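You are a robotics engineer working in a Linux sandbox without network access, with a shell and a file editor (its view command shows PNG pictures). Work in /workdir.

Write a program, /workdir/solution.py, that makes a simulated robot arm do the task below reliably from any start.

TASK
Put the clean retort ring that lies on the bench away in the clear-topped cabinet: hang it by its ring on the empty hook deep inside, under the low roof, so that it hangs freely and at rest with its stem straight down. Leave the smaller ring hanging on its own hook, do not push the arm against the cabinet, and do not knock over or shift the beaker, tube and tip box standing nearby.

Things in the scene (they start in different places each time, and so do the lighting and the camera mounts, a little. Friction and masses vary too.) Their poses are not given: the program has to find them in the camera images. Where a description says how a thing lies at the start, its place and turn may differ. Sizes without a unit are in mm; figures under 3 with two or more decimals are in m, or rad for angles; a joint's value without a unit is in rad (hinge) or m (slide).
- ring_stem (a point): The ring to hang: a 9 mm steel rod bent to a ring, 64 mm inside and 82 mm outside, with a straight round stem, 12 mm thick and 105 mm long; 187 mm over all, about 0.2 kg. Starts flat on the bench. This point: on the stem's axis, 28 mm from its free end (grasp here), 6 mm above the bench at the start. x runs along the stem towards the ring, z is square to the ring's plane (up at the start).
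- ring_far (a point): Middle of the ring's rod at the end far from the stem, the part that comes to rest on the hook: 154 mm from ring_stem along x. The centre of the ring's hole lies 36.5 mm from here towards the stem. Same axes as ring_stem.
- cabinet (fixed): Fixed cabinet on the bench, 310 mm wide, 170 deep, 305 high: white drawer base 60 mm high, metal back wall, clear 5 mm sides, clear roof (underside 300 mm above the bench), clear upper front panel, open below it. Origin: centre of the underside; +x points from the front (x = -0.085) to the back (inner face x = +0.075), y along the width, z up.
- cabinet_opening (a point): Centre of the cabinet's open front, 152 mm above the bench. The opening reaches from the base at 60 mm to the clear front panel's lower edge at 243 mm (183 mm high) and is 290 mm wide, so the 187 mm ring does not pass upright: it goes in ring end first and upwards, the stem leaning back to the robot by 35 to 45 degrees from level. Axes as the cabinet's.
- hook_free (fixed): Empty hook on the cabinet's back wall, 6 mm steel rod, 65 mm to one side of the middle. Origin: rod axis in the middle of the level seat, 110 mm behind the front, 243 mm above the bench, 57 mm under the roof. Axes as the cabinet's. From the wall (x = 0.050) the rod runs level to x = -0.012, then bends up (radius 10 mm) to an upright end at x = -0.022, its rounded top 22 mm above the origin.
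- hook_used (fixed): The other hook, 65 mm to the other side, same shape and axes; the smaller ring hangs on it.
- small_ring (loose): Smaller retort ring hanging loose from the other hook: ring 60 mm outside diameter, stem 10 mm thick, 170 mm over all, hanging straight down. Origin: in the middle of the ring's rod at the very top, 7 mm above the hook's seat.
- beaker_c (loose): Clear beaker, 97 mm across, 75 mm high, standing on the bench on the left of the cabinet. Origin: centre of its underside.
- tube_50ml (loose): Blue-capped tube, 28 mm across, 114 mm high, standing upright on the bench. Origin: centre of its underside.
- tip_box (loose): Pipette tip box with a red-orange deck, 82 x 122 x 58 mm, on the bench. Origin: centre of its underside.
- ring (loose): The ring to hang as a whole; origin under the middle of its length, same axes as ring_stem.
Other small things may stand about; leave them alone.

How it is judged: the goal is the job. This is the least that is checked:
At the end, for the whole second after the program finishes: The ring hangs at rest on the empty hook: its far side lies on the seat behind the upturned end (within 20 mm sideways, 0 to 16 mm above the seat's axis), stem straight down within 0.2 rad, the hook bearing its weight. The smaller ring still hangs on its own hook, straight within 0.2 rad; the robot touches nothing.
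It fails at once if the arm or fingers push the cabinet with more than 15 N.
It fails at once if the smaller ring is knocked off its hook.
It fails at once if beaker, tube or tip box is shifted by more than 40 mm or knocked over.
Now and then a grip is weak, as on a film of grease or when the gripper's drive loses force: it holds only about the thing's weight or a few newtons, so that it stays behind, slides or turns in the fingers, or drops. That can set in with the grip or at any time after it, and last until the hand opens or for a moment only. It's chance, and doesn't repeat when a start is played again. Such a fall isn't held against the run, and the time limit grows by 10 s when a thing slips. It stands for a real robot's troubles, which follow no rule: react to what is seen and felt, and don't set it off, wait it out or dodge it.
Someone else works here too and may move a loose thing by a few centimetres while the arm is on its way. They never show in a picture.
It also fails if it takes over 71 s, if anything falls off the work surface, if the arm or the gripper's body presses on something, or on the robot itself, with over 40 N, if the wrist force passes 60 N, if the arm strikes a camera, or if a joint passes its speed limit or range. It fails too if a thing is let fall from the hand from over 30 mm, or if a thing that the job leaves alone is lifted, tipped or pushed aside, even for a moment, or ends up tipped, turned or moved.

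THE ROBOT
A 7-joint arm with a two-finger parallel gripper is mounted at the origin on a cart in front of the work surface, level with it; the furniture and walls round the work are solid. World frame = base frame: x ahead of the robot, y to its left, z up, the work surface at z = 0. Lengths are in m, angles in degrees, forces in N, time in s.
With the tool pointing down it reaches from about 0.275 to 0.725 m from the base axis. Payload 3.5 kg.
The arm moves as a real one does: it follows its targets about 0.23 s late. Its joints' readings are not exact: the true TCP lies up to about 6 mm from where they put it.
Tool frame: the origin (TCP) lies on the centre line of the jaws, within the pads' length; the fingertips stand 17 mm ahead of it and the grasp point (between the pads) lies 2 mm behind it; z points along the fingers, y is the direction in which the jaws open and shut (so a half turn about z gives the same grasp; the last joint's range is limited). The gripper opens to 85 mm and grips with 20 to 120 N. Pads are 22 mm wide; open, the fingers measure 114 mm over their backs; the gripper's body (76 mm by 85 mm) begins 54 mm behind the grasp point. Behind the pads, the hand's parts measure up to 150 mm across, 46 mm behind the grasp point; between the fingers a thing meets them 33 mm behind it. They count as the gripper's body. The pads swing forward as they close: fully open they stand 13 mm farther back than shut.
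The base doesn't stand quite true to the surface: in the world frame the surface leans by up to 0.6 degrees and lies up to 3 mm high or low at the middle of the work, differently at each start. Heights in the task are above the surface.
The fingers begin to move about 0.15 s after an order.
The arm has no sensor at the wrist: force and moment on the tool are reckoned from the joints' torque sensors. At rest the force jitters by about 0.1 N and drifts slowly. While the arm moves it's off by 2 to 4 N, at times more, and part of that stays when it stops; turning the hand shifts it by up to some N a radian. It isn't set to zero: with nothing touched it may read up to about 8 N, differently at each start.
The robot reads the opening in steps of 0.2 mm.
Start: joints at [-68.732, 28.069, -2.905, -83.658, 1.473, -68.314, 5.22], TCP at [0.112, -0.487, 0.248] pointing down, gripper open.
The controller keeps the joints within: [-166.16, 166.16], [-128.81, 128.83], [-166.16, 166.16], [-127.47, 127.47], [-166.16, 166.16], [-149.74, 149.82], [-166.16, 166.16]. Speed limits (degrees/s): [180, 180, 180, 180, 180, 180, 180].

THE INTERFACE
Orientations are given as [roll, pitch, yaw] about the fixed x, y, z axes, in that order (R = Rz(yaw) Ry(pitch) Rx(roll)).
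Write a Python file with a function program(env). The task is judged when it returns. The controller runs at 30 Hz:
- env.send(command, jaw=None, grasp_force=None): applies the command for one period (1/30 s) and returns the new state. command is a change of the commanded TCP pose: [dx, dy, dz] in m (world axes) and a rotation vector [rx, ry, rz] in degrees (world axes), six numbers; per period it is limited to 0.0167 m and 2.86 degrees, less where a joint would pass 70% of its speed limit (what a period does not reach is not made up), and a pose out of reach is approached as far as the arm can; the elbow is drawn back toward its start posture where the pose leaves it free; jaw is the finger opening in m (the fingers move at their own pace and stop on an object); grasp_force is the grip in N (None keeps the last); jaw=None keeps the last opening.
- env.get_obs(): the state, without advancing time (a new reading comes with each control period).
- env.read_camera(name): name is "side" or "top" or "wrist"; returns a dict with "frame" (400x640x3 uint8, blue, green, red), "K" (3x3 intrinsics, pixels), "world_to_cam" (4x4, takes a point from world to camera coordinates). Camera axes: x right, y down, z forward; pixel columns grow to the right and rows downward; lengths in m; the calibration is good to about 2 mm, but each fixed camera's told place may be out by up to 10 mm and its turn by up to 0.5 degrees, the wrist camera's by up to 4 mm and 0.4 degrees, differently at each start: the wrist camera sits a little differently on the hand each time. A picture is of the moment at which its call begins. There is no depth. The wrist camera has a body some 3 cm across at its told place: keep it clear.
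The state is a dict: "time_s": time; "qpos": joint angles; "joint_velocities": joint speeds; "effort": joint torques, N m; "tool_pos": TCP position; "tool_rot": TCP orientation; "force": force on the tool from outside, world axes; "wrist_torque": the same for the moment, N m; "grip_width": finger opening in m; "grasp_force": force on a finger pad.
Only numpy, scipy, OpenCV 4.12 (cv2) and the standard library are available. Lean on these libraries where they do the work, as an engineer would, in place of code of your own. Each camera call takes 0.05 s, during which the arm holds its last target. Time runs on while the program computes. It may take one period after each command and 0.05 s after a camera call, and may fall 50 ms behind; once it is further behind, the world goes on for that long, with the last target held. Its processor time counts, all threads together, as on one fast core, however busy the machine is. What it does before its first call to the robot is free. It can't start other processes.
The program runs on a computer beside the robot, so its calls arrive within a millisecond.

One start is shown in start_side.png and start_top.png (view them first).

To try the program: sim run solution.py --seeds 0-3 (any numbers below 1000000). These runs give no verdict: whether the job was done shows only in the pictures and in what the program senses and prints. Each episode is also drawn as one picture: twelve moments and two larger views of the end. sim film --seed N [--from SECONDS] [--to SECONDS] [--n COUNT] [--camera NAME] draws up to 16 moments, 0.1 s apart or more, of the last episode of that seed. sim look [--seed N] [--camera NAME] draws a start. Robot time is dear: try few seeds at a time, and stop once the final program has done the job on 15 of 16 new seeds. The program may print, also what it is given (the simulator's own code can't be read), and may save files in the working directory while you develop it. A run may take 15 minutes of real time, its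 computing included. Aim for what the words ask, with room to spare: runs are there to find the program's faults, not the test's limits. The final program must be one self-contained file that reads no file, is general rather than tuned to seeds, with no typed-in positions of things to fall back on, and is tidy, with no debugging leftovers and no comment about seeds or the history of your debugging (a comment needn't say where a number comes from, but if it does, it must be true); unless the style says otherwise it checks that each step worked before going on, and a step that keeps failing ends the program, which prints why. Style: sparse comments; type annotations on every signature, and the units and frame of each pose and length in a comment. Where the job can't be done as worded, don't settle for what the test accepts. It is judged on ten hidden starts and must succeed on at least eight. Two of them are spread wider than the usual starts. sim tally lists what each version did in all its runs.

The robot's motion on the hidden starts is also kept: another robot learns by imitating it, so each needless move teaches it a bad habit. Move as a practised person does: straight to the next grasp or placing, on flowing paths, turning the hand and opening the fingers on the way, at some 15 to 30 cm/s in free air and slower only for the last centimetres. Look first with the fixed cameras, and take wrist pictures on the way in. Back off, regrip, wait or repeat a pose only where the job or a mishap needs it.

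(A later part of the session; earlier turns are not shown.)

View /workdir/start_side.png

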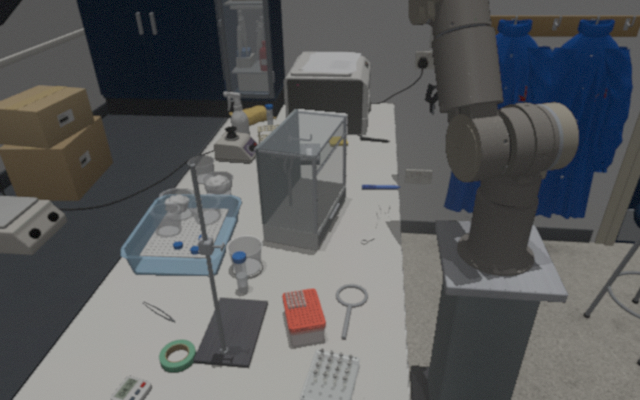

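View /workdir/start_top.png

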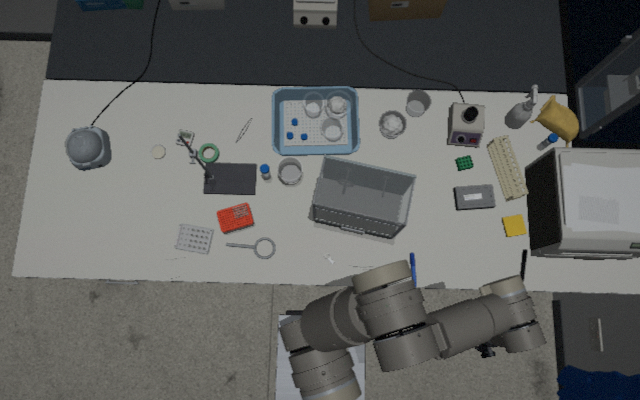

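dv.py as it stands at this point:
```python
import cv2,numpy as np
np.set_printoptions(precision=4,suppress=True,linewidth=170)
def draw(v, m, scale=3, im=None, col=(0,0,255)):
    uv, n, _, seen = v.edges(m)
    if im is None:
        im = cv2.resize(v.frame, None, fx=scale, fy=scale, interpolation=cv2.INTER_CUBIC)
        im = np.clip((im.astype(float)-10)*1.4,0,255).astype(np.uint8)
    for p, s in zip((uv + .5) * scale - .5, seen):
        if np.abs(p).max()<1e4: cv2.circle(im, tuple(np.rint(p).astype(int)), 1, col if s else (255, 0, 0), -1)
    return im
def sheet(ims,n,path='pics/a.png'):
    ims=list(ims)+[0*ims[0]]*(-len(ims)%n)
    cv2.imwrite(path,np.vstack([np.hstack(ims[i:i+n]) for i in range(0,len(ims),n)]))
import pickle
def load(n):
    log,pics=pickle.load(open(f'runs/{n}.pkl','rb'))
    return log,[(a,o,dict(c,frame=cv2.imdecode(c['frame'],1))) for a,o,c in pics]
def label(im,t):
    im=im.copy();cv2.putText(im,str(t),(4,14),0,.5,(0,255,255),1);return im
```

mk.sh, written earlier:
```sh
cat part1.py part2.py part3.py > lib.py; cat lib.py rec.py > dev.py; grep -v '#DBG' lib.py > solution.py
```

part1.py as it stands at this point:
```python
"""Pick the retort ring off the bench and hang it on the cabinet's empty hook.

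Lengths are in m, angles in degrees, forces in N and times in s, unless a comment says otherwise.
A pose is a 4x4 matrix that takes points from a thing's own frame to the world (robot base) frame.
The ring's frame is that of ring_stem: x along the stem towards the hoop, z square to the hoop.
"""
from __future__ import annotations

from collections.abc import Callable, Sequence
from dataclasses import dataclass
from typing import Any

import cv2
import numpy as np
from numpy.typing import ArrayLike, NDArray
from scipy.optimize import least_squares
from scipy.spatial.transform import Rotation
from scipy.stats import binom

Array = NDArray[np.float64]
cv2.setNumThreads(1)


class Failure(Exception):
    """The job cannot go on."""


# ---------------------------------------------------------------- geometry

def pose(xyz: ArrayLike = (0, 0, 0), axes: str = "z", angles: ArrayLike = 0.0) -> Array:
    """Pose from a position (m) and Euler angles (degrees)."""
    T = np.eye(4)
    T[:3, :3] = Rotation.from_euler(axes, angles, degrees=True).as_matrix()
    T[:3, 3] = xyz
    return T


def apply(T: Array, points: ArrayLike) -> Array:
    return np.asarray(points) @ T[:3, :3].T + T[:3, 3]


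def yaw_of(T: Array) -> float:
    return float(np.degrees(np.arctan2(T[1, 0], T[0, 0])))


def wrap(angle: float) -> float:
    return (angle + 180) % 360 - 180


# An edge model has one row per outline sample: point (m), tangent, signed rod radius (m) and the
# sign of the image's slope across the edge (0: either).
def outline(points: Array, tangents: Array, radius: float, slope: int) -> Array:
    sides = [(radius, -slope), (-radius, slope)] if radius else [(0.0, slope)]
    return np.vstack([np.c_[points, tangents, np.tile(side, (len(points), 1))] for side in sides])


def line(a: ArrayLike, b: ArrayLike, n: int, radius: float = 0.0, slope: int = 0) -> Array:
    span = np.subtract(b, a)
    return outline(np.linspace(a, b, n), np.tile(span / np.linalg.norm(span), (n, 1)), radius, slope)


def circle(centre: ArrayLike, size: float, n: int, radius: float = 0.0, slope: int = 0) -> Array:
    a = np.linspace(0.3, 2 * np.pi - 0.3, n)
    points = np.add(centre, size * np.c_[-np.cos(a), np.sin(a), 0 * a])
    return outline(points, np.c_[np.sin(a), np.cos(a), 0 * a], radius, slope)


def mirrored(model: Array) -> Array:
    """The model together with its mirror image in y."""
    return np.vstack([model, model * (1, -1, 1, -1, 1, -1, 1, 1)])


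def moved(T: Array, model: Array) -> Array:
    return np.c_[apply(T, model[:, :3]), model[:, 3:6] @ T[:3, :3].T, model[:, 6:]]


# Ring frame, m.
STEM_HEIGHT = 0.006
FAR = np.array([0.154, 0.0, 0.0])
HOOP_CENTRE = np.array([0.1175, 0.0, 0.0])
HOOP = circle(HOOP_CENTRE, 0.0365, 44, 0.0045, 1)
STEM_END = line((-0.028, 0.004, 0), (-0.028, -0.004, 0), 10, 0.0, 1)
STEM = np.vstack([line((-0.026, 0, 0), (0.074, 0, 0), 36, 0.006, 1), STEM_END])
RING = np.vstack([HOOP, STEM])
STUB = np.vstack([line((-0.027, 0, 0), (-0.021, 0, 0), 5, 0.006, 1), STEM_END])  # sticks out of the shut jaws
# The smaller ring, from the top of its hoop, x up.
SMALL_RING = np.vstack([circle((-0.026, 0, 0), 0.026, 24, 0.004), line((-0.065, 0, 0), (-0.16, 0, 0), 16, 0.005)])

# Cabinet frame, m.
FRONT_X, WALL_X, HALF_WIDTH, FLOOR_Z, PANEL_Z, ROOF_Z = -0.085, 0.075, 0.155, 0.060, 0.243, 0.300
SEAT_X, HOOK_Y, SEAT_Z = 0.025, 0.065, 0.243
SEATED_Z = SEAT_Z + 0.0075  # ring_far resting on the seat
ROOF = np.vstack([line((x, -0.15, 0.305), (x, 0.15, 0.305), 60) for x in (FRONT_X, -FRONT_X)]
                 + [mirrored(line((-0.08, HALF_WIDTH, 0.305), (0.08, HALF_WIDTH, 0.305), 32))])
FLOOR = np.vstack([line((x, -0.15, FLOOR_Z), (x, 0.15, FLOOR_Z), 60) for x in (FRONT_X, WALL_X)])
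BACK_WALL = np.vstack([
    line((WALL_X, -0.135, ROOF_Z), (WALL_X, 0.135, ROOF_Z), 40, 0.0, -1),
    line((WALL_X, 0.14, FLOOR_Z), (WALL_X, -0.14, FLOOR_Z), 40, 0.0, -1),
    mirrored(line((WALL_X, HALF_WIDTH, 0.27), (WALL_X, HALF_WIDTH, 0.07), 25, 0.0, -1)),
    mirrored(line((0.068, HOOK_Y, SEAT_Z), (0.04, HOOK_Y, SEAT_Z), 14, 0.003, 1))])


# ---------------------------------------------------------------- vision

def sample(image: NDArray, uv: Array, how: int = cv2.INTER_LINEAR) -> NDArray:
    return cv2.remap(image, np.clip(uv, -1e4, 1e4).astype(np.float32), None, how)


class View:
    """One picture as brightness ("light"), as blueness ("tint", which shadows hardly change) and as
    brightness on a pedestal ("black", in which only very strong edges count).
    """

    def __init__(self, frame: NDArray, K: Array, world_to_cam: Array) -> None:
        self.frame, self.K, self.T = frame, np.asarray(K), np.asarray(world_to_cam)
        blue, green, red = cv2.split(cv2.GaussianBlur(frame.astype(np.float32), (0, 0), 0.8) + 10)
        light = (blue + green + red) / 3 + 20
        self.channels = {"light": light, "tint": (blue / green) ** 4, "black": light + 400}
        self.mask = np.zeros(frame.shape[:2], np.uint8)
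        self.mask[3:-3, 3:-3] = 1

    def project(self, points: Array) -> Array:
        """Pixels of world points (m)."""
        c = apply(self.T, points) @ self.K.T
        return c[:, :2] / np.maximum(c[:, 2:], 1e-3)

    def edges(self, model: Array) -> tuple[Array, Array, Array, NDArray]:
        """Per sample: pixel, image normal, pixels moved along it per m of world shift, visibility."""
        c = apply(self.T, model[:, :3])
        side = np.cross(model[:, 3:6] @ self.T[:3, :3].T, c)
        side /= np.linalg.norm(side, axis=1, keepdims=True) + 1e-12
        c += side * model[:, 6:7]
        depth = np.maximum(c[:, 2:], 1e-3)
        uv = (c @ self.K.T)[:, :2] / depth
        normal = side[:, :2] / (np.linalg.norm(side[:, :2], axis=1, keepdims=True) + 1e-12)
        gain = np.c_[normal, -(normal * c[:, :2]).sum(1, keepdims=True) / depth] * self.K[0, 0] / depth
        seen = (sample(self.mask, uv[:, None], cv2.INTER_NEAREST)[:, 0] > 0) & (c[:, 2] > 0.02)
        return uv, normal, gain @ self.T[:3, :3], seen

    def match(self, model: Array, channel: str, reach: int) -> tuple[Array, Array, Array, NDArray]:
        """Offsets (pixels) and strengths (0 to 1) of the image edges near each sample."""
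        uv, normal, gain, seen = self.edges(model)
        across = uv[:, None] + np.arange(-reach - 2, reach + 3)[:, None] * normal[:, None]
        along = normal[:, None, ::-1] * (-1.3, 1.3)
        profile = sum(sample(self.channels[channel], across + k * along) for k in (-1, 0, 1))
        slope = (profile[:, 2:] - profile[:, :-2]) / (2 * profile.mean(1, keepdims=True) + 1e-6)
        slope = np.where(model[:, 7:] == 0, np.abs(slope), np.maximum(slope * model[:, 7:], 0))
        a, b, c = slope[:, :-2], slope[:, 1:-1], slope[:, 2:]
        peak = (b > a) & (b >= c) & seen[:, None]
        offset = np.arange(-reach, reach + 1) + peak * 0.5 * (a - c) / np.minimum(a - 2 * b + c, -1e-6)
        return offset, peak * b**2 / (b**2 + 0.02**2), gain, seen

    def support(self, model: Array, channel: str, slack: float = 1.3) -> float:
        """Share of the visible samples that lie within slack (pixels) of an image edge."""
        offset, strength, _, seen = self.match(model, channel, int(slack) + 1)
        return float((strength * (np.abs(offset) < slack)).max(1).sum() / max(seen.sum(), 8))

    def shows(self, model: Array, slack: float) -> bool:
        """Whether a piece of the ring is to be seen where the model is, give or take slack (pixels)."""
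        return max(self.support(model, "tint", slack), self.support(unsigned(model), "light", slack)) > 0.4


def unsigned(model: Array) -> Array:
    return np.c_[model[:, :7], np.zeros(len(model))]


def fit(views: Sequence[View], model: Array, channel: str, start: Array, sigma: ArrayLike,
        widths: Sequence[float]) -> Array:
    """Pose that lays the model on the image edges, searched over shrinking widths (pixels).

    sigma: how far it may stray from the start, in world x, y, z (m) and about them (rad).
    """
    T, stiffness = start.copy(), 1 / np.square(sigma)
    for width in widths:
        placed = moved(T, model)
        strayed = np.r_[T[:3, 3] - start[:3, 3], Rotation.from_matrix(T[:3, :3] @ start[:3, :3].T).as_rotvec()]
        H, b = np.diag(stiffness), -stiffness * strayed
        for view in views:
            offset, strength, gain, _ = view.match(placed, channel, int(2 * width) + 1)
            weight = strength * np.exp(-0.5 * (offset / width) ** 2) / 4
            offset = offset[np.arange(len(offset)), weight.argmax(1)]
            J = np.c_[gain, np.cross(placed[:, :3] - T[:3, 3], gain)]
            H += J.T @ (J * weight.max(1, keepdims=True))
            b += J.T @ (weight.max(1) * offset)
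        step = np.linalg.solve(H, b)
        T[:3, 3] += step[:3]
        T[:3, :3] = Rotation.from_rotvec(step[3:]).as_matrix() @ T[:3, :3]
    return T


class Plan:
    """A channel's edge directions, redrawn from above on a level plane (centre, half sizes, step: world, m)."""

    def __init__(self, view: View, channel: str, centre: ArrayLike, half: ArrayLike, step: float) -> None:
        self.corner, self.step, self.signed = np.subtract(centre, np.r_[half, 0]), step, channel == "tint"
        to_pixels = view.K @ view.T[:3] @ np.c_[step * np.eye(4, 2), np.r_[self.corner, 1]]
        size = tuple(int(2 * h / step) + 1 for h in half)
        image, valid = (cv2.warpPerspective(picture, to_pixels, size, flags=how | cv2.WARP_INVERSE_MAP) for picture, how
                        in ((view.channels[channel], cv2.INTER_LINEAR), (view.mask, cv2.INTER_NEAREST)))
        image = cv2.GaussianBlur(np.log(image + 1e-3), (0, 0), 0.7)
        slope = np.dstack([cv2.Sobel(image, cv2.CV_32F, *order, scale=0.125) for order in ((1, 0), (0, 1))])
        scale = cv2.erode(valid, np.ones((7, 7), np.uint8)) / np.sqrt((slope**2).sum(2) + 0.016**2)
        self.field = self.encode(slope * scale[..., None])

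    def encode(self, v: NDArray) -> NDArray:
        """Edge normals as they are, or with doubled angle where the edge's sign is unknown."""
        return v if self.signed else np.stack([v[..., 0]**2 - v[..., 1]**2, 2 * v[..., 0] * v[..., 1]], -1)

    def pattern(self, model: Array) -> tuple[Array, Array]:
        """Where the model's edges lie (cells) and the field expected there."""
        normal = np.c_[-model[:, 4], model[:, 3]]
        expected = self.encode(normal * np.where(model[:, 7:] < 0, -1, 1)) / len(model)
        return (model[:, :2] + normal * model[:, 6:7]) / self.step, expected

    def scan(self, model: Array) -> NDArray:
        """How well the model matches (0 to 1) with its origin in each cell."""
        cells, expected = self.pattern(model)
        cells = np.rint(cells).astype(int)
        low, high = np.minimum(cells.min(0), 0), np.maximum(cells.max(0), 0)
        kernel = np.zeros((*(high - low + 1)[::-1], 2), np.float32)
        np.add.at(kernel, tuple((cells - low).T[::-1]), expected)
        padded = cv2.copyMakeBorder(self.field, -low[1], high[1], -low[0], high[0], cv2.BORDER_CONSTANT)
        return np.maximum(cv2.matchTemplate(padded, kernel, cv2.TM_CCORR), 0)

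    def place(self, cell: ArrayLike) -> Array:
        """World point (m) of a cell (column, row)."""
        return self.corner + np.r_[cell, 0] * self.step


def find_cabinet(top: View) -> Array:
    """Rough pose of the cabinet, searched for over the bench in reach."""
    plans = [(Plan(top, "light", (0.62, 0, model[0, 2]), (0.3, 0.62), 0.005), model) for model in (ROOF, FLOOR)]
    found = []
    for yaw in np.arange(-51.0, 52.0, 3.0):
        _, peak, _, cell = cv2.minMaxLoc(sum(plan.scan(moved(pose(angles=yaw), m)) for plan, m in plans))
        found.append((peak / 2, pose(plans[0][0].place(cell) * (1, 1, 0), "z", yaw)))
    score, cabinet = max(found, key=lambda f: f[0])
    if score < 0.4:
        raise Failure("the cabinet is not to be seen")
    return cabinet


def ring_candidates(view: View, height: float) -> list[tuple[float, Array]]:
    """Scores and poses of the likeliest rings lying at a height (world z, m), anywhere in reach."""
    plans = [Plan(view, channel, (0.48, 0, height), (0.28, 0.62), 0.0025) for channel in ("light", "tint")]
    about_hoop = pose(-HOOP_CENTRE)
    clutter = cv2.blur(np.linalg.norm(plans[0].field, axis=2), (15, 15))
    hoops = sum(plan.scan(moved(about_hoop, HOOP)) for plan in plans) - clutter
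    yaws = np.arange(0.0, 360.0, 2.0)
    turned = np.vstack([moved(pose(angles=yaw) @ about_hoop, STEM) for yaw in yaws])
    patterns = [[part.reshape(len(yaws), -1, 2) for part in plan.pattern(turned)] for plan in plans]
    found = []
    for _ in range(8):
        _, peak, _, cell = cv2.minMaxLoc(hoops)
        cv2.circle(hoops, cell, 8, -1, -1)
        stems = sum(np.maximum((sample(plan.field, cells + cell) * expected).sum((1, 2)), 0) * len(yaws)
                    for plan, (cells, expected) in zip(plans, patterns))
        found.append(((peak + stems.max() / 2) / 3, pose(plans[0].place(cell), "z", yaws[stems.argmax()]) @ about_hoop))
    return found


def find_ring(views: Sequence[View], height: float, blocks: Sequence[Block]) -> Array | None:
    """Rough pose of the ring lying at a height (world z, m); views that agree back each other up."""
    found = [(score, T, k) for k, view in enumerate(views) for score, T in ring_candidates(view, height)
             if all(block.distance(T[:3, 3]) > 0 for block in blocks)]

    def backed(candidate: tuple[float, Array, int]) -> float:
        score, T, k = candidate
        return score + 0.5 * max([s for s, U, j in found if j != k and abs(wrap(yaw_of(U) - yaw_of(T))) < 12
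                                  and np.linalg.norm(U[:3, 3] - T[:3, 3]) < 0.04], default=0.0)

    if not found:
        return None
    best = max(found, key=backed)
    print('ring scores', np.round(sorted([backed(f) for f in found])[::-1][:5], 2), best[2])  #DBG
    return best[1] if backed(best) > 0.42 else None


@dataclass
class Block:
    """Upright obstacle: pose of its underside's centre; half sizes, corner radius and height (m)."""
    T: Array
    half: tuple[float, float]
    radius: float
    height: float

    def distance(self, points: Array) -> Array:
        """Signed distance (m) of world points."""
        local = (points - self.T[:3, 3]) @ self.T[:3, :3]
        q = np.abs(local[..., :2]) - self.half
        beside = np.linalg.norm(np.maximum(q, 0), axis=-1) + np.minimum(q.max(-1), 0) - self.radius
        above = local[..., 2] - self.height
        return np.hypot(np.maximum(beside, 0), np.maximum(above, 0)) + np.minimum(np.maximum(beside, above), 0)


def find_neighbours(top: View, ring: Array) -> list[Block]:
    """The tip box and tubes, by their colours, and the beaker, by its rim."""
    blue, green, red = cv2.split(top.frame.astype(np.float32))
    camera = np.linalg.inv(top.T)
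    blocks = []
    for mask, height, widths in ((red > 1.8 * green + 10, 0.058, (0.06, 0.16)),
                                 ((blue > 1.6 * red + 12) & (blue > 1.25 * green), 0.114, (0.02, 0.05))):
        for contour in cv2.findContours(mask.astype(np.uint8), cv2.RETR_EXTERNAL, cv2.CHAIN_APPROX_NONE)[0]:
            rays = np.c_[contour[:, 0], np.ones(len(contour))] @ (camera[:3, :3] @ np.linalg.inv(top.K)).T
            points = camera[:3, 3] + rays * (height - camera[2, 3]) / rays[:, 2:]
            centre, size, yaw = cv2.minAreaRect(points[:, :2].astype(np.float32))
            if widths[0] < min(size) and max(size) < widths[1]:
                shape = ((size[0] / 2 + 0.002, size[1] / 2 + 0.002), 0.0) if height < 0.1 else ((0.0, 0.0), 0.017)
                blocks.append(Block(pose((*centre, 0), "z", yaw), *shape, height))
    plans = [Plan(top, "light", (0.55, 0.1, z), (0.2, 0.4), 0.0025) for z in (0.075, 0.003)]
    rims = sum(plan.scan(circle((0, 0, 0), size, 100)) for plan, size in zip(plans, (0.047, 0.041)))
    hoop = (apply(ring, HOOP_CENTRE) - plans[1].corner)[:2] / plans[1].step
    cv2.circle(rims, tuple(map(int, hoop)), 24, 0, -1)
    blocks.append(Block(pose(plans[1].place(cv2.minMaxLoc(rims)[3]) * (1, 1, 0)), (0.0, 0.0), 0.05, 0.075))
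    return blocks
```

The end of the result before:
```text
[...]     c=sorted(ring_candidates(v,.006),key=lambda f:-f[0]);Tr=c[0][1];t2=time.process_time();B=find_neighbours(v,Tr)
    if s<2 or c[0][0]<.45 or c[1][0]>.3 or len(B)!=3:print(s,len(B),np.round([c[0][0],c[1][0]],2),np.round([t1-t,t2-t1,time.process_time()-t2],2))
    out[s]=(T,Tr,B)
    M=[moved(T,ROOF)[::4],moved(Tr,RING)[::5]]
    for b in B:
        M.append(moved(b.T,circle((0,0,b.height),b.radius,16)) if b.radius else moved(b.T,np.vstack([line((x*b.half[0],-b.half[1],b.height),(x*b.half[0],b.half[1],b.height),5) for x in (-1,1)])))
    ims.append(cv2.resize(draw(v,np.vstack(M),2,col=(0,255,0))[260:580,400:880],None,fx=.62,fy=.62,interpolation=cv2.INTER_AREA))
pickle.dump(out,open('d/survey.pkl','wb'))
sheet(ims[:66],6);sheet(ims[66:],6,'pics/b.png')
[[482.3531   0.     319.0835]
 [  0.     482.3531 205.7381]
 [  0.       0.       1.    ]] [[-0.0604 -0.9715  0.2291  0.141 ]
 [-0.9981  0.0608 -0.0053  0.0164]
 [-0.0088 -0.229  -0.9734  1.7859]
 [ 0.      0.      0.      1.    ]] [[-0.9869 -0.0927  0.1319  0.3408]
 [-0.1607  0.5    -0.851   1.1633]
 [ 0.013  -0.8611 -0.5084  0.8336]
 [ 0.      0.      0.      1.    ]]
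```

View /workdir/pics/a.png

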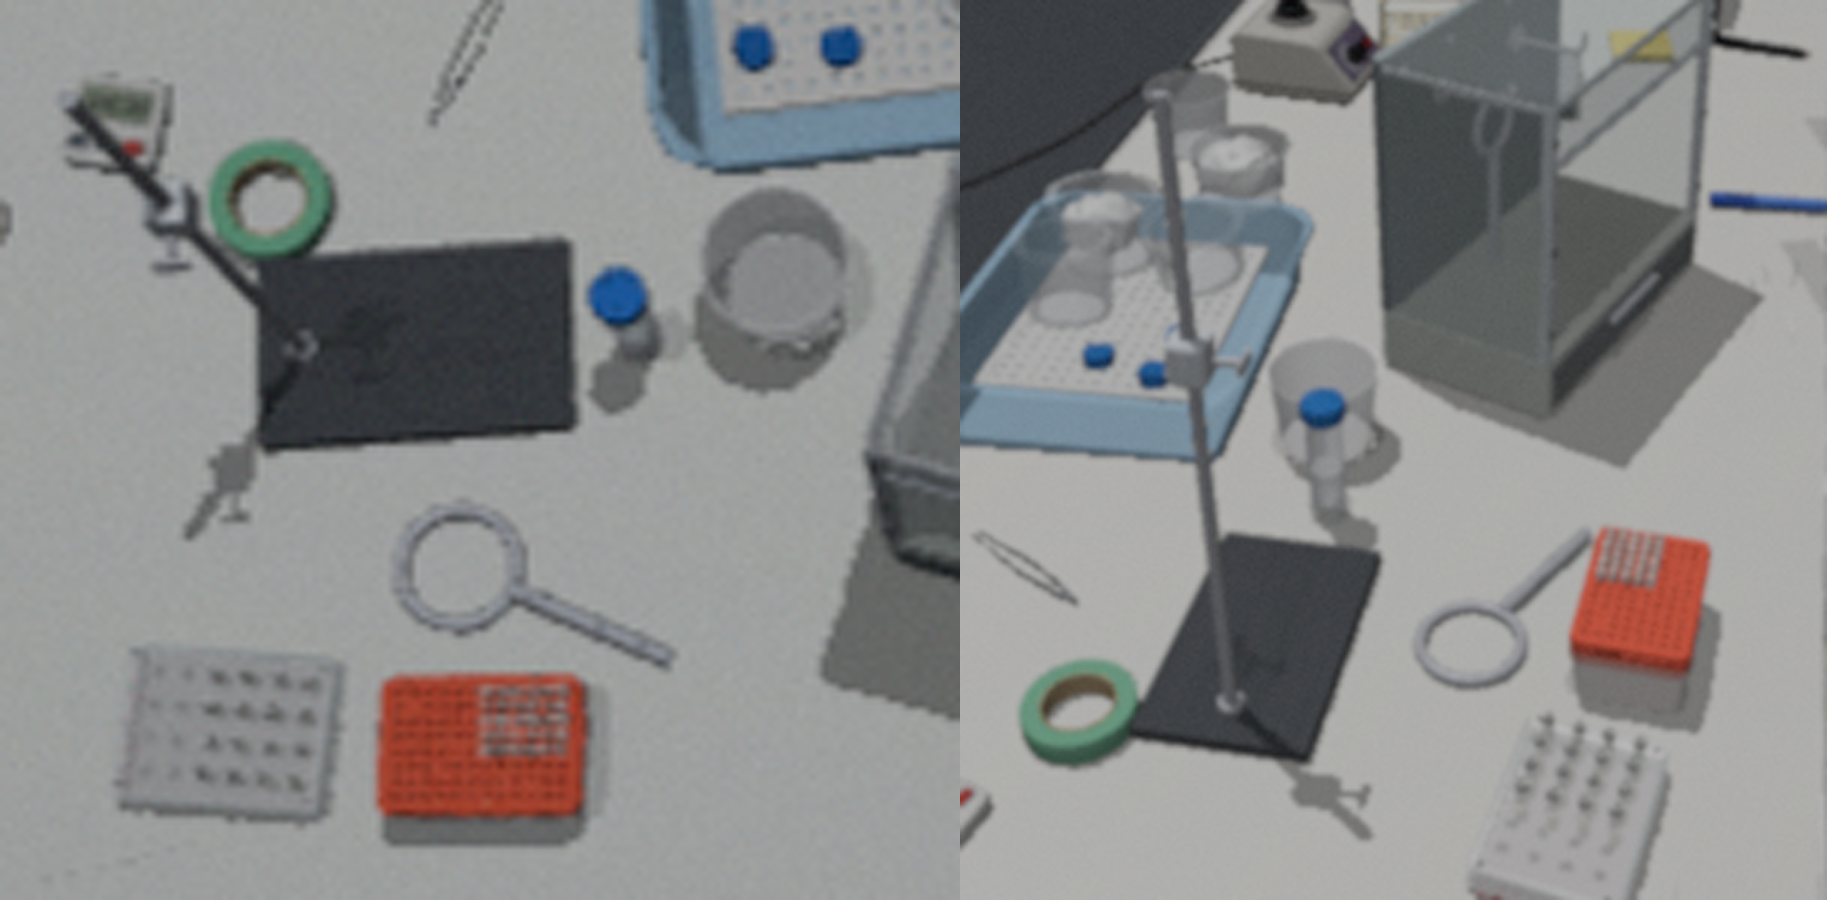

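```bash
cd /workdir && cat > t13.py <<'E'
from lib import *
from dv import *
import pickle
d=pickle.load(open('d/start0.pkl','rb'))['top']
ims=[]
for s in range(1,131):
    v=View(cv2.imread(f'd/top_{s}.png'),d['K'],d['world_to_cam'])
    light=v.channels['light']
    L=light-30
    reg=L[100:290,130:420]; b=np.percentile(reg,70)
    c=v.project(np.array([[.63,.37,.01]]))[0].astype(int)
    lg=np.log(light)
    curv=np.maximum(cv2.cornerMinEigenVal(lg,3,3),0)**.5
    dens=cv2.medianBlur(np.clip(cv2.blur(curv,(5,5))*8000,0,255).astype(np.uint8),15)
    if s in(1,2,7,13,14,15,20,24,25,28,38,55,76,82,103,114):
        ims.append(np.hstack([v.frame[110:300,140:360],cv2.cvtColor(dens,8)[110:300,140:360]]))
        print(s,b,np.median(L[c[1]-5:c[1]+5,c[0]-5:c[0]+5])/b, np.percentile(reg,20)/b)
sheet(ims,4)
E
python3 t13.py
```

View /workdir/pics/a.png

```text
1 143.2684 0.430275 0.7176437
2 154.33743 0.38385367 0.7251323
7 138.41173 0.3663339 0.6493904
13 145.69676 0.46307316 0.7356105
14 160.39944 0.33148855 0.66095424
15 158.62204 0.47451535 0.7218058
20 135.50818 0.40477931 0.57045317
24 142.48843 0.8035555 0.68894374
25 156.34602 0.42134067 0.66911185
28 158.79385 0.34064633 0.6486693
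38 140.52415 0.418785 0.7451916
55 139.39381 0.42587444 0.6598255
76 134.11351 0.4219839 0.7371742
82 161.27774 0.41526702 0.7219228
103 165.37852 0.36421275 0.6628829
114 150.60033 0.49522373 0.74938154
```

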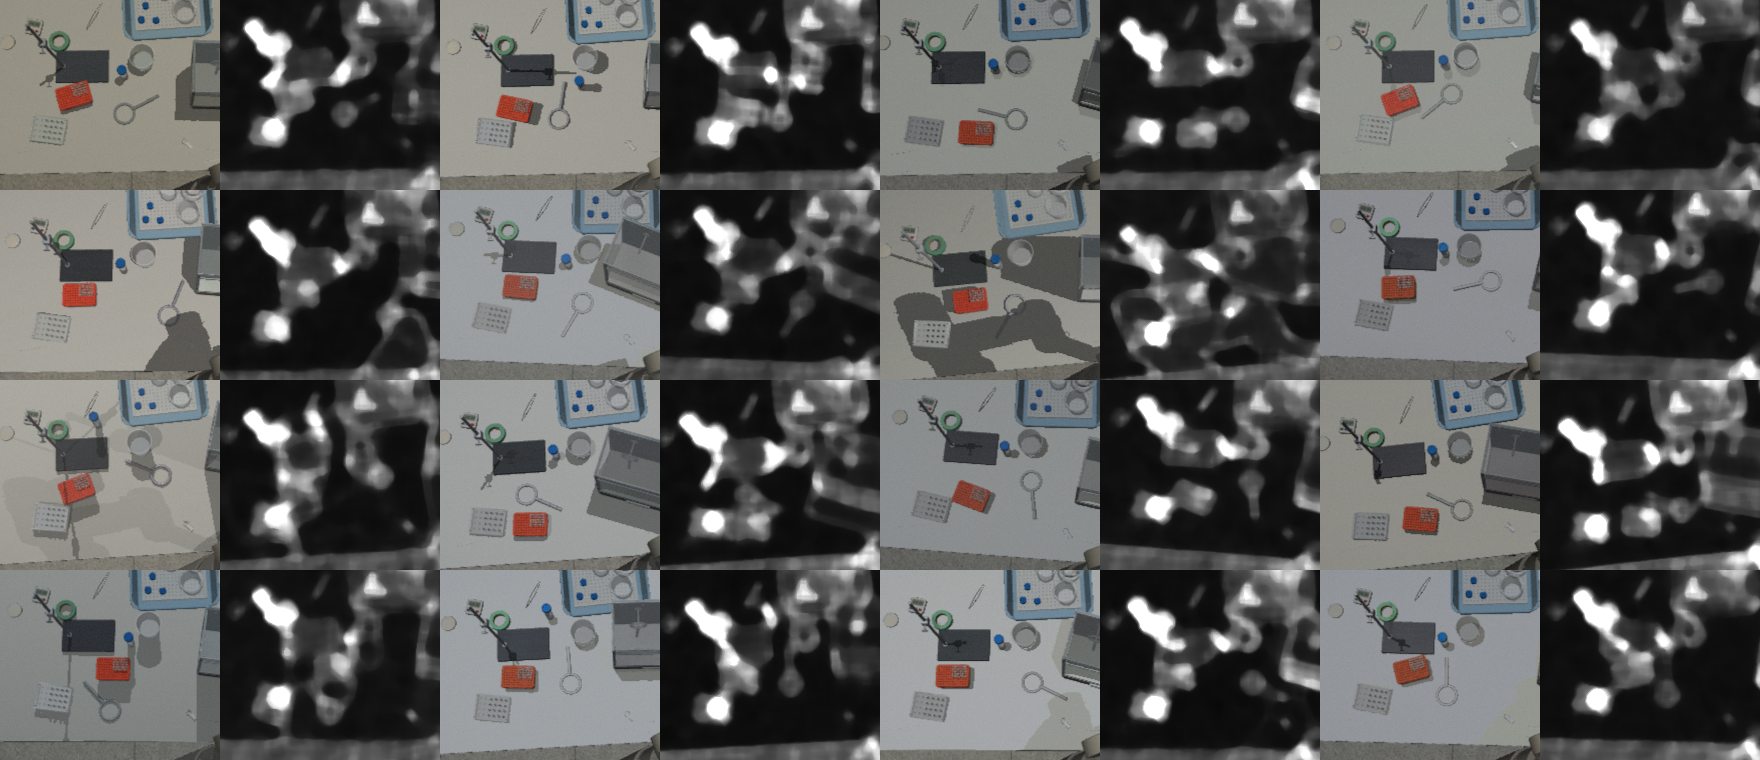

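```bash
cd /workdir && cat > t13.py <<'E'
from lib import *
from dv import *
import pickle,time
d=pickle.load(open('d/start0.pkl','rb'))['top']
S=pickle.load(open('d/survey.pkl','rb'))
ims=[];R=[]
for s in range(1,131):
    v=View(cv2.imread(f'd/top_{s}.png'),d['K'],d['world_to_cam'])
    t=time.process_time()
    plan=Plan(v,'light',(0.52,0.1,0.01),(0.24,0.56),0.005)
    plate=np.vstack([mirrored(line((-0.095,0.0625,0),(0.095,0.0625,0),30)),line((0.1,-0.06,0),(0.1,0.06,0),20),line((-0.1,-0.06,0),(-0.1,0.06,0),20)])
    f=[]
    for yaw in np.arange(0,180,6.):
        _,peak,_,cell=cv2.minMaxLoc(plan.scan(moved(pose(angles=yaw),plate)));f.append((peak,plan.place(cell),yaw))
    p=max(f,key=lambda x:x[0]);t1=time.process_time()
    lg=np.log(v.channels['light'])
    xx,yy,xy=(cv2.Sobel(lg,cv2.CV_32F,*o) for o in ((2,0),(0,2),(1,1)))
    dots=np.clip((xx+yy)/2-np.hypot((xx-yy)/2,xy),0,.08)
    dens=cv2.blur(dots,(21,21))
    g=np.array([(x,y,.04) for x in np.arange(.3,.66,.005) for y in np.arange(0,.6,.005)])
    ok=np.min([b.distance(g) for b in S[s][2]+[Block(S[s][0],(.085,.155),0,.3)]],axis=0)>.03
    g=g[ok];val=sample(dens,v.project(g)[:,None])[:,0];k=val.argmax()
    far=np.linalg.norm(g-g[k],axis=1)>.09
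    R.append([s,p[0],*p[1][:2],p[2],val[k],*g[k,:2],val[far].max(),t1-t,time.process_time()-t1])
R=np.array(R);m=np.median(R,0);print(m,R.min(0),R.max(0),sep='\n')
for r in R:
    if np.abs(r-m)[[2,3,6,7]].max()>.05:print(r)
E
python3 t13.py
```

```text
[65.5     0.8497  0.6675  0.38   90.      0.0126  0.4275  0.475   0.009   0.1085  0.0101]
[ 1.      0.5626  0.56   -0.21   66.      0.0109  0.37    0.285   0.0062  0.1003  0.0084]
[130.       0.9086   0.72     0.415   96.       0.0137   0.64     0.505    0.0123   0.1271   0.0574]
[39.      0.6463  0.62   -0.21   72.      0.0124  0.49    0.46    0.0075  0.1156  0.011 ]
[50.      0.8669  0.67    0.37   90.      0.0127  0.64    0.285   0.0123  0.1088  0.0138]
[53.      0.585   0.72    0.35   84.      0.0128  0.49    0.47    0.0094  0.1037  0.0089]
[59.      0.8662  0.62    0.4    96.      0.0129  0.37    0.48    0.0076  0.1036  0.009 ]
[60.      0.6014  0.715   0.36   84.      0.0125  0.48    0.475   0.0088  0.1055  0.0119]
[104.       0.6039   0.56    -0.1     66.       0.0133   0.47     0.48     0.0097   0.1052   0.0165]
[117.       0.5626   0.72     0.35    84.       0.012    0.49     0.47     0.0094   0.1103   0.0094]
```

```bash
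cd /workdir && sim film --seed 15 --camera wrist --from 5.3 --to 7.9 --n 9
```

```text
picture: /workdir/pics/part_3_15.png
```

View /workdir/pics/part_3_15.png

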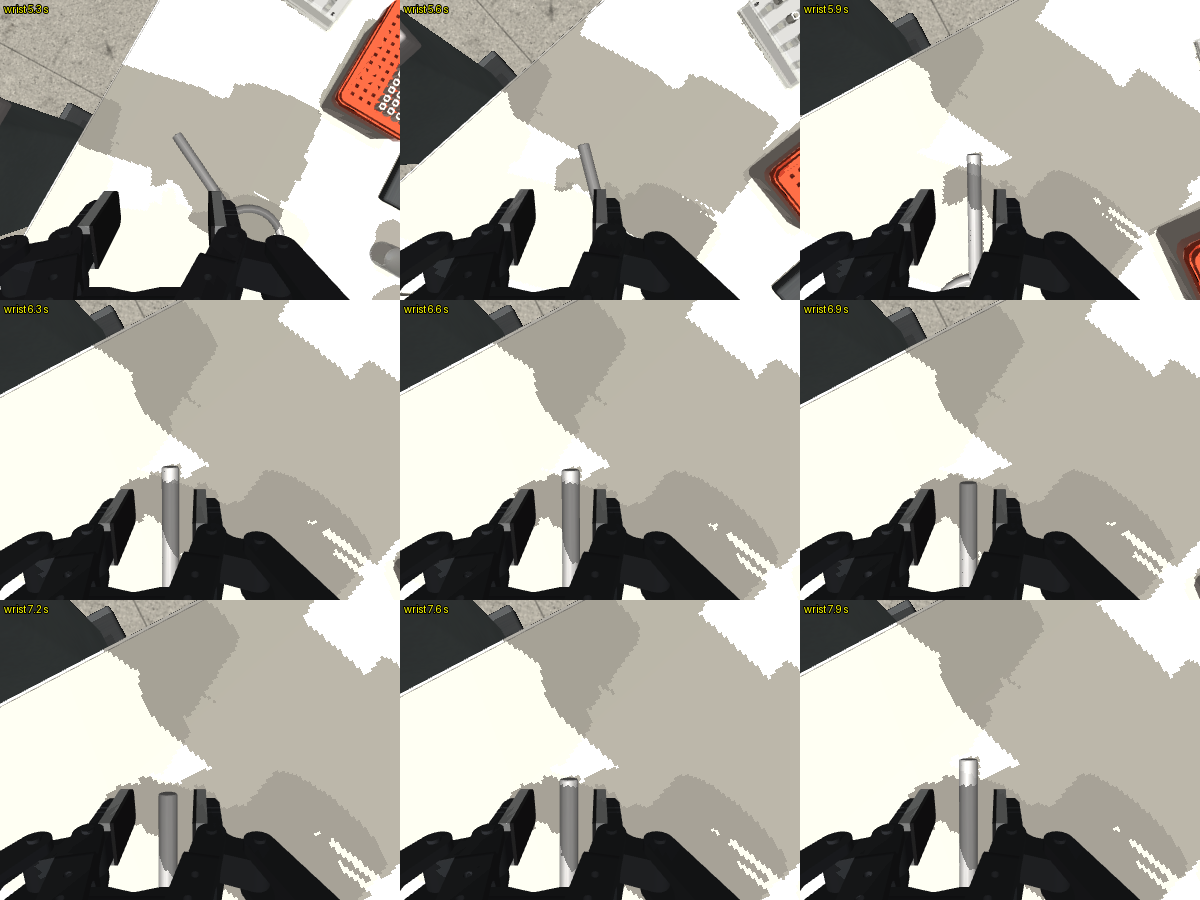

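```bash
cd /workdir && cat > t14.py <<'E'
from lib import *
from dv import *
import sys
log,pics=load(4)
j=Job.__new__(Job); j.mount=pose((0.0025,-0.0043,-0.0001))
g=stem_grasp(14.); ims=[];held=None
for a,o,c in pics:
    if a=='wrist' and o['grip_width']<.01:
        v=j.hand_view((c,pose(o['tool_pos'],'xyz',o['tool_rot']),o['grip_width']))
        if held is None: held=fit_steel(v,STUB,g.held(),(0.004, 0.002, 1e-4, 1e-4, 1e-4, 1e-4), (8, 5, 3, 2, 1))
        print(round(o['time_s'],2),[round(v.support(moved(held,m),ch,s),2) for M,s in ((STEM_END,1.6),(STUB,2)) for m,ch in((M,'tint'),(unsigned(M),'light'))],o['force'],o['wrist_torque'])
        ims.append(label(draw(v,moved(held,STUB),4)[700:1100,1000:1450],round(o['time_s'],1)))
sheet(ims,4)
E
sh mk.sh; python3 t14.py
```

View /workdir/pics/a.png

```text
7.34 [0.86, 0.49, 0.56, 0.79] [ 7.3643 -2.7347  2.6622] [-0.5229 -0.9362  0.5711]
8.09 [0.7, 0.98, 0.43, 0.72] [ 6.6271 -0.7325 -1.8744] [-0.076  -0.5824  0.6048]
8.81 [0.93, 0.97, 0.56, 0.71] [ 3.0401 -3.459  -2.0622] [-0.0833 -0.1637  0.7174]
9.53 [0.95, 0.97, 0.52, 0.81] [ 1.1116 -3.4498  0.1485] [-0.0437  0.0891  0.5136]
10.24 [0.93, 0.98, 0.6, 0.63] [-1.6247 -1.4701 -0.5053] [-0.0285 -0.0159  0.3297]
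10.96 [0.42, 0.99, 0.27, 0.63] [ 0.6777  0.5713 -0.7669] [-0.1197 -0.0238 -0.0555]
11.68 [0.34, 0.99, 0.19, 0.54] [ 1.6623  1.5411 -0.0622] [-0.1085  0.1188  0.1495]
12.39 [0.1, 0.99, 0.18, 0.79] [ 1.4222  0.7692 -0.1285] [0.0089 0.4152 0.1687]
13.11 [0.01, 0.09, 0.03, 0.58] [ 0.7284  1.0575 -0.8237] [0.0389 0.5741 0.1972]
13.32 [0.0, 0.11, 0.09, 0.52] [ 2.1666  1.049  -0.8713] [0.0416 0.6252 0.2571]
13.54 [0.86, 0.3, 0.52, 0.59] [ 0.8513  1.2316 -2.4208] [0.1094 0.8173 0.2293]
14.26 [0.87, 0.38, 0.48, 0.48] [ 2.1786  1.4909 -1.2369] [0.0696 0.6632 0.3001]
```

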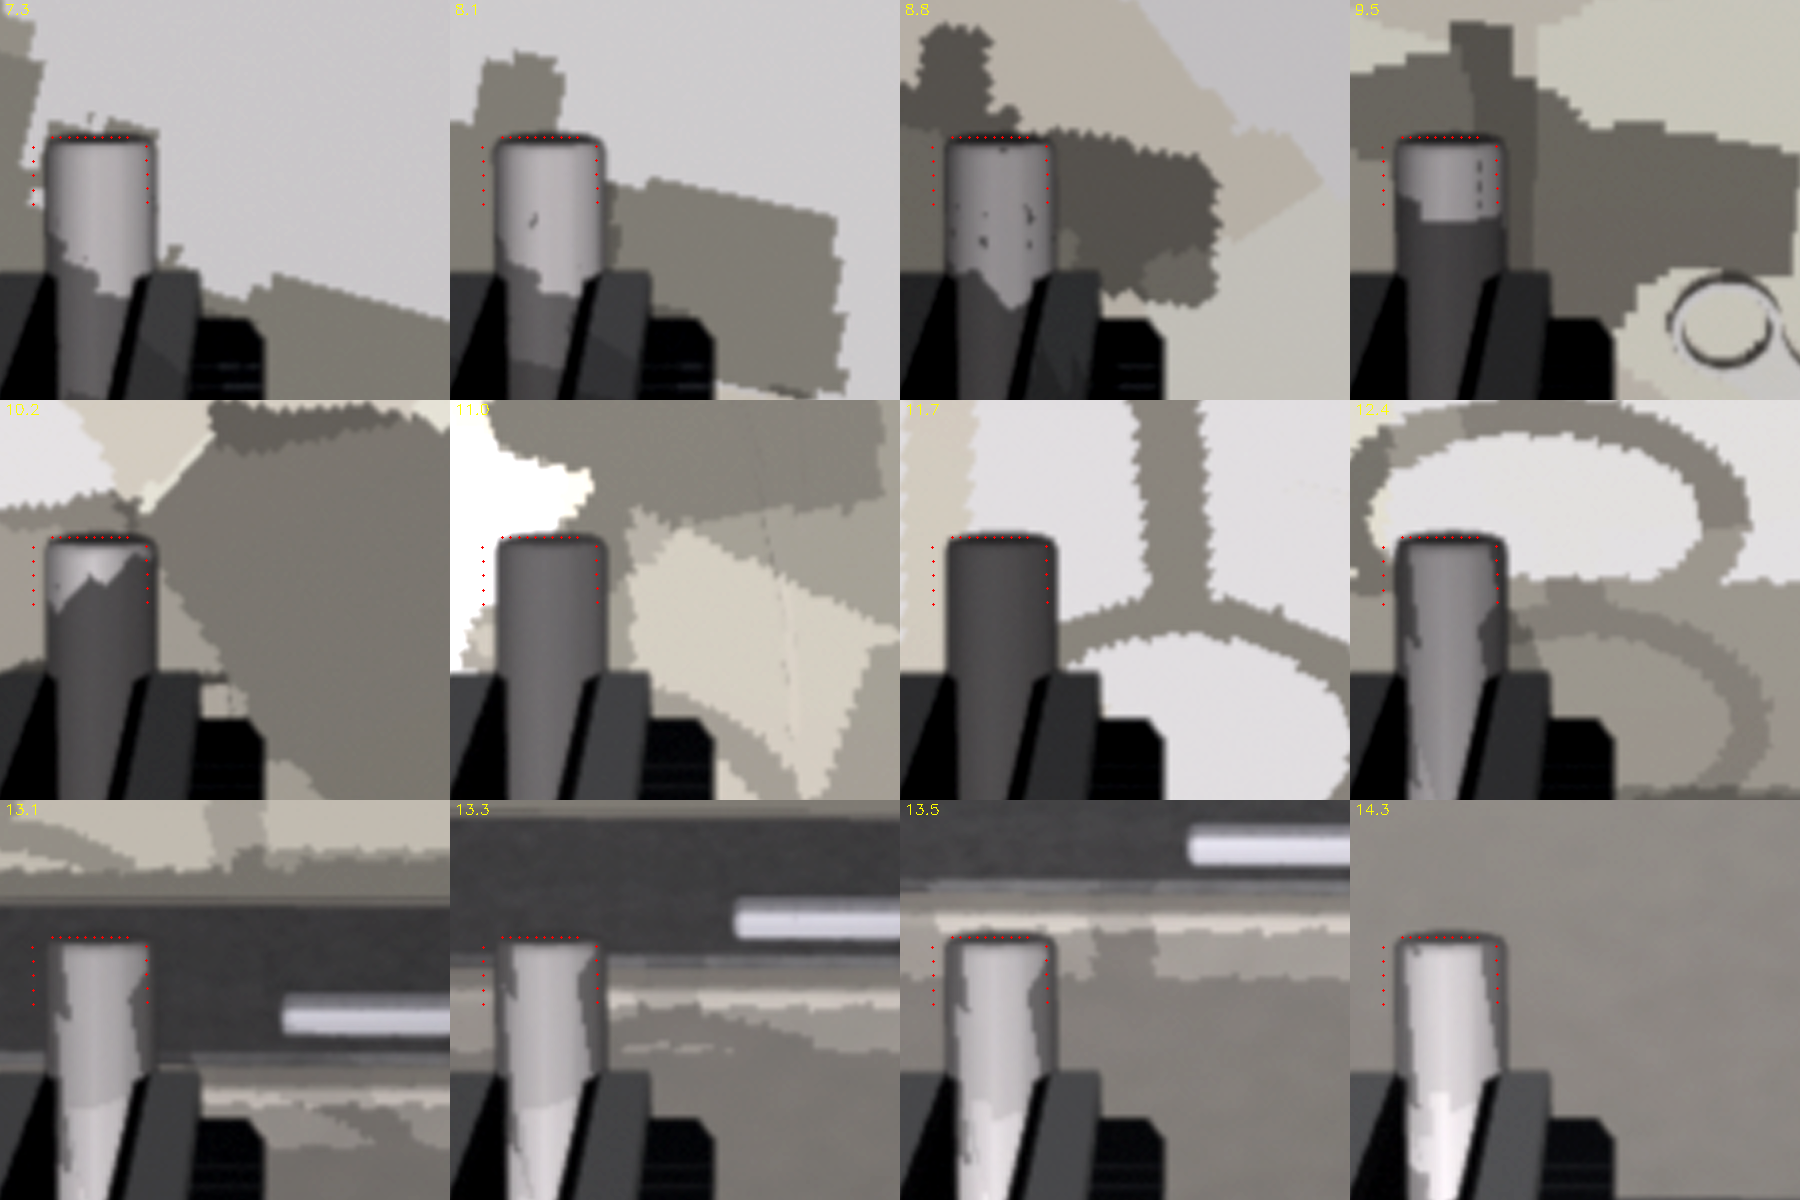

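```bash
cd /workdir && python3 - <<'E'
s=open('part1.py').read()
s=s.replace('''step, channel == "tint"''','''step, channel != "light"''')
s=s.replace('''STUB = np.vstack''','''PAST_END = line((-0.038, 0, 0), (-0.031, 0, 0), 6, 0.006, 1)  # where the stem is not
STUB = np.vstack''')
s=s.replace('''# ---------------------------------------------------------------- vision
''','''# A retort stand's dark foot, about its centre, m.
STAND_FOOT = np.vstack([line((x, y, 0), (-y * 1.6, x / 1.6, 0) if x * y < 0 else (-x, y, 0), 25, 0.0, -1) for x, y in ()] or [np.zeros((0, 8))])


# ---------------------------------------------------------------- vision
''') if False else s
s=s.replace('''    mirrored(line((0.068, HOOK_Y, SEAT_Z), (0.04, HOOK_Y, SEAT_Z), 14, 0.003, 1))])
''','''    mirrored(line((0.068, HOOK_Y, SEAT_Z), (0.04, HOOK_Y, SEAT_Z), 14, 0.003, 1))])

# The dark foot of a retort stand, about its centre, m.
FOOT_CORNERS = np.array([(0.1, 0.063, 0), (-0.1, 0.063, 0), (-0.1, -0.063, 0), (0.1, -0.063, 0)])
FOOT = np.vstack([line(a, b, 25, 0.0, -1) for a, b in zip(FOOT_CORNERS, np.roll(FOOT_CORNERS, -1, axis=0))])
''')
s+='''

def find_bystanders(top: View, known: Sequence[Block]) -> list[Block]:
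    """A retort stand, by its dark foot and its rod, and a vial rack, by its rows of dots, if there are such."""
    plan = Plan(top, "black", (0.52, 0.1, 0.01), (0.24, 0.56), 0.005)
    cells = plan.corner + plan.step * np.dstack([*np.indices(plan.field.shape[:2])[::-1], np.zeros(plan.field.shape[:2])])
    free = np.min([block.distance(cells) for block in known], axis=0) > 0.03
    blocks, found = [], []
    for yaw in np.arange(0.0, 180.0, 7.5):
        _, peak, _, cell = cv2.minMaxLoc(plan.scan(moved(pose(angles=yaw), FOOT)) * free)
        found.append((peak, pose(plan.place(cell) * (1, 1, 0), "z", yaw)))
    score, foot = max(found, key=lambda f: f[0])
    print('foot', round(score, 2), foot[:2, 3], round(yaw_of(foot)))  #DBG
    if score > 0.4:
        rod = max((foot @ pose((x, 0, 0)) for x in (-0.075, 0.075)),
                  key=lambda T: top.support(moved(T, line((0, 0, 0.1), (0, 0, 0.4), 30)), "black", 5))
        blocks += [Block(foot, (0.1, 0.063), 0.003, 0.015), Block(rod, (0.0, 0.0), 0.03, 0.5)]
        free &= blocks[0].distance(cells) > 0.05
    xx, yy, xy = (cv2.Sobel(np.log(top.channels["light"]), cv2.CV_32F, *order) for order in ((2, 0), (0, 2), (1, 1)))
    dots = cv2.blur(np.clip((xx + yy) / 2 - np.hypot((xx - yy) / 2, xy), 0, 0.08), (21, 21))
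    density = sample(dots, top.project(cells.reshape(-1, 3) + (0, 0, 0.03)).reshape(*free.shape, 2))
    _, peak, _, cell = cv2.minMaxLoc(density * (free & (np.linalg.norm(cells, axis=2) < 0.72)))
    print('rack', round(peak, 4), plan.place(cell))  #DBG
    if peak > 0.01:
        blocks.append(Block(pose(plan.place(cell) * (1, 1, 0)), (0.0, 0.0), 0.065, 0.06))
    return blocks
'''
open('part1.py','w').write(s)
E
sh mk.sh; cat > t13.py <<'E'
from lib import *
from dv import *
import pickle,time,io,contextlib
d=pickle.load(open('d/start0.pkl','rb'))['top']
S=pickle.load(open('d/survey.pkl','rb'))
ims=[];R=[];out={}
for s in range(1,131):
    v=View(cv2.imread(f'd/top_{s}.png'),d['K'],d['world_to_cam'])
    t=time.process_time();f=io.StringIO()
    with contextlib.redirect_stdout(f):B=find_bystanders(v,S[s][2]+[ROBOT_BASE,Block(S[s][0],(.085,.155),0,.305)])
    out[s]=(S[s][0],S[s][1],S[s][2]+B)
    if len(B)<3:print(s,f.getvalue());continue
    R.append([s,float(f.getvalue().split()[1]),*B[0].T[:2,3],*(B[1].T-B[0].T)[:2,3],*(B[2].T-B[0].T)[:2,3],time.process_time()-t])
    if s<13:
        M=[moved(B[0].T@pose((0,0,.01)),FOOT)[::3],moved(B[1].T,line((0,0,0),(0,0,.45),20)),moved(B[2].T,circle((0,0,.04),.065,20))]
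        ims.append(draw(v,np.vstack(M),2,col=(0,255,0))[200:580,260:700])
R=np.array(R);m=np.median(R,0);print(m,R.min(0),R.max(0),sep='\n')
for r in R:
    if np.abs(r-m)[4:8].max()>.03:print(r)
sheet(ims,4);pickle.dump(out,open('d/survey2.pkl','wb'))
E
python3 t13.py
```

View /workdir/pics/a.png

```text
[65.5     0.86    0.67    0.38    0.      0.075  -0.24    0.095   0.1105]
[ 1.      0.58    0.62    0.345  -0.0098  0.0744 -0.265   0.06    0.099 ]
[130.       0.91     0.715    0.415    0.0098   0.075   -0.215    0.125    0.1326]
[130.       0.88     0.65     0.415   -0.0098   0.0744  -0.25     0.06     0.1034]
```

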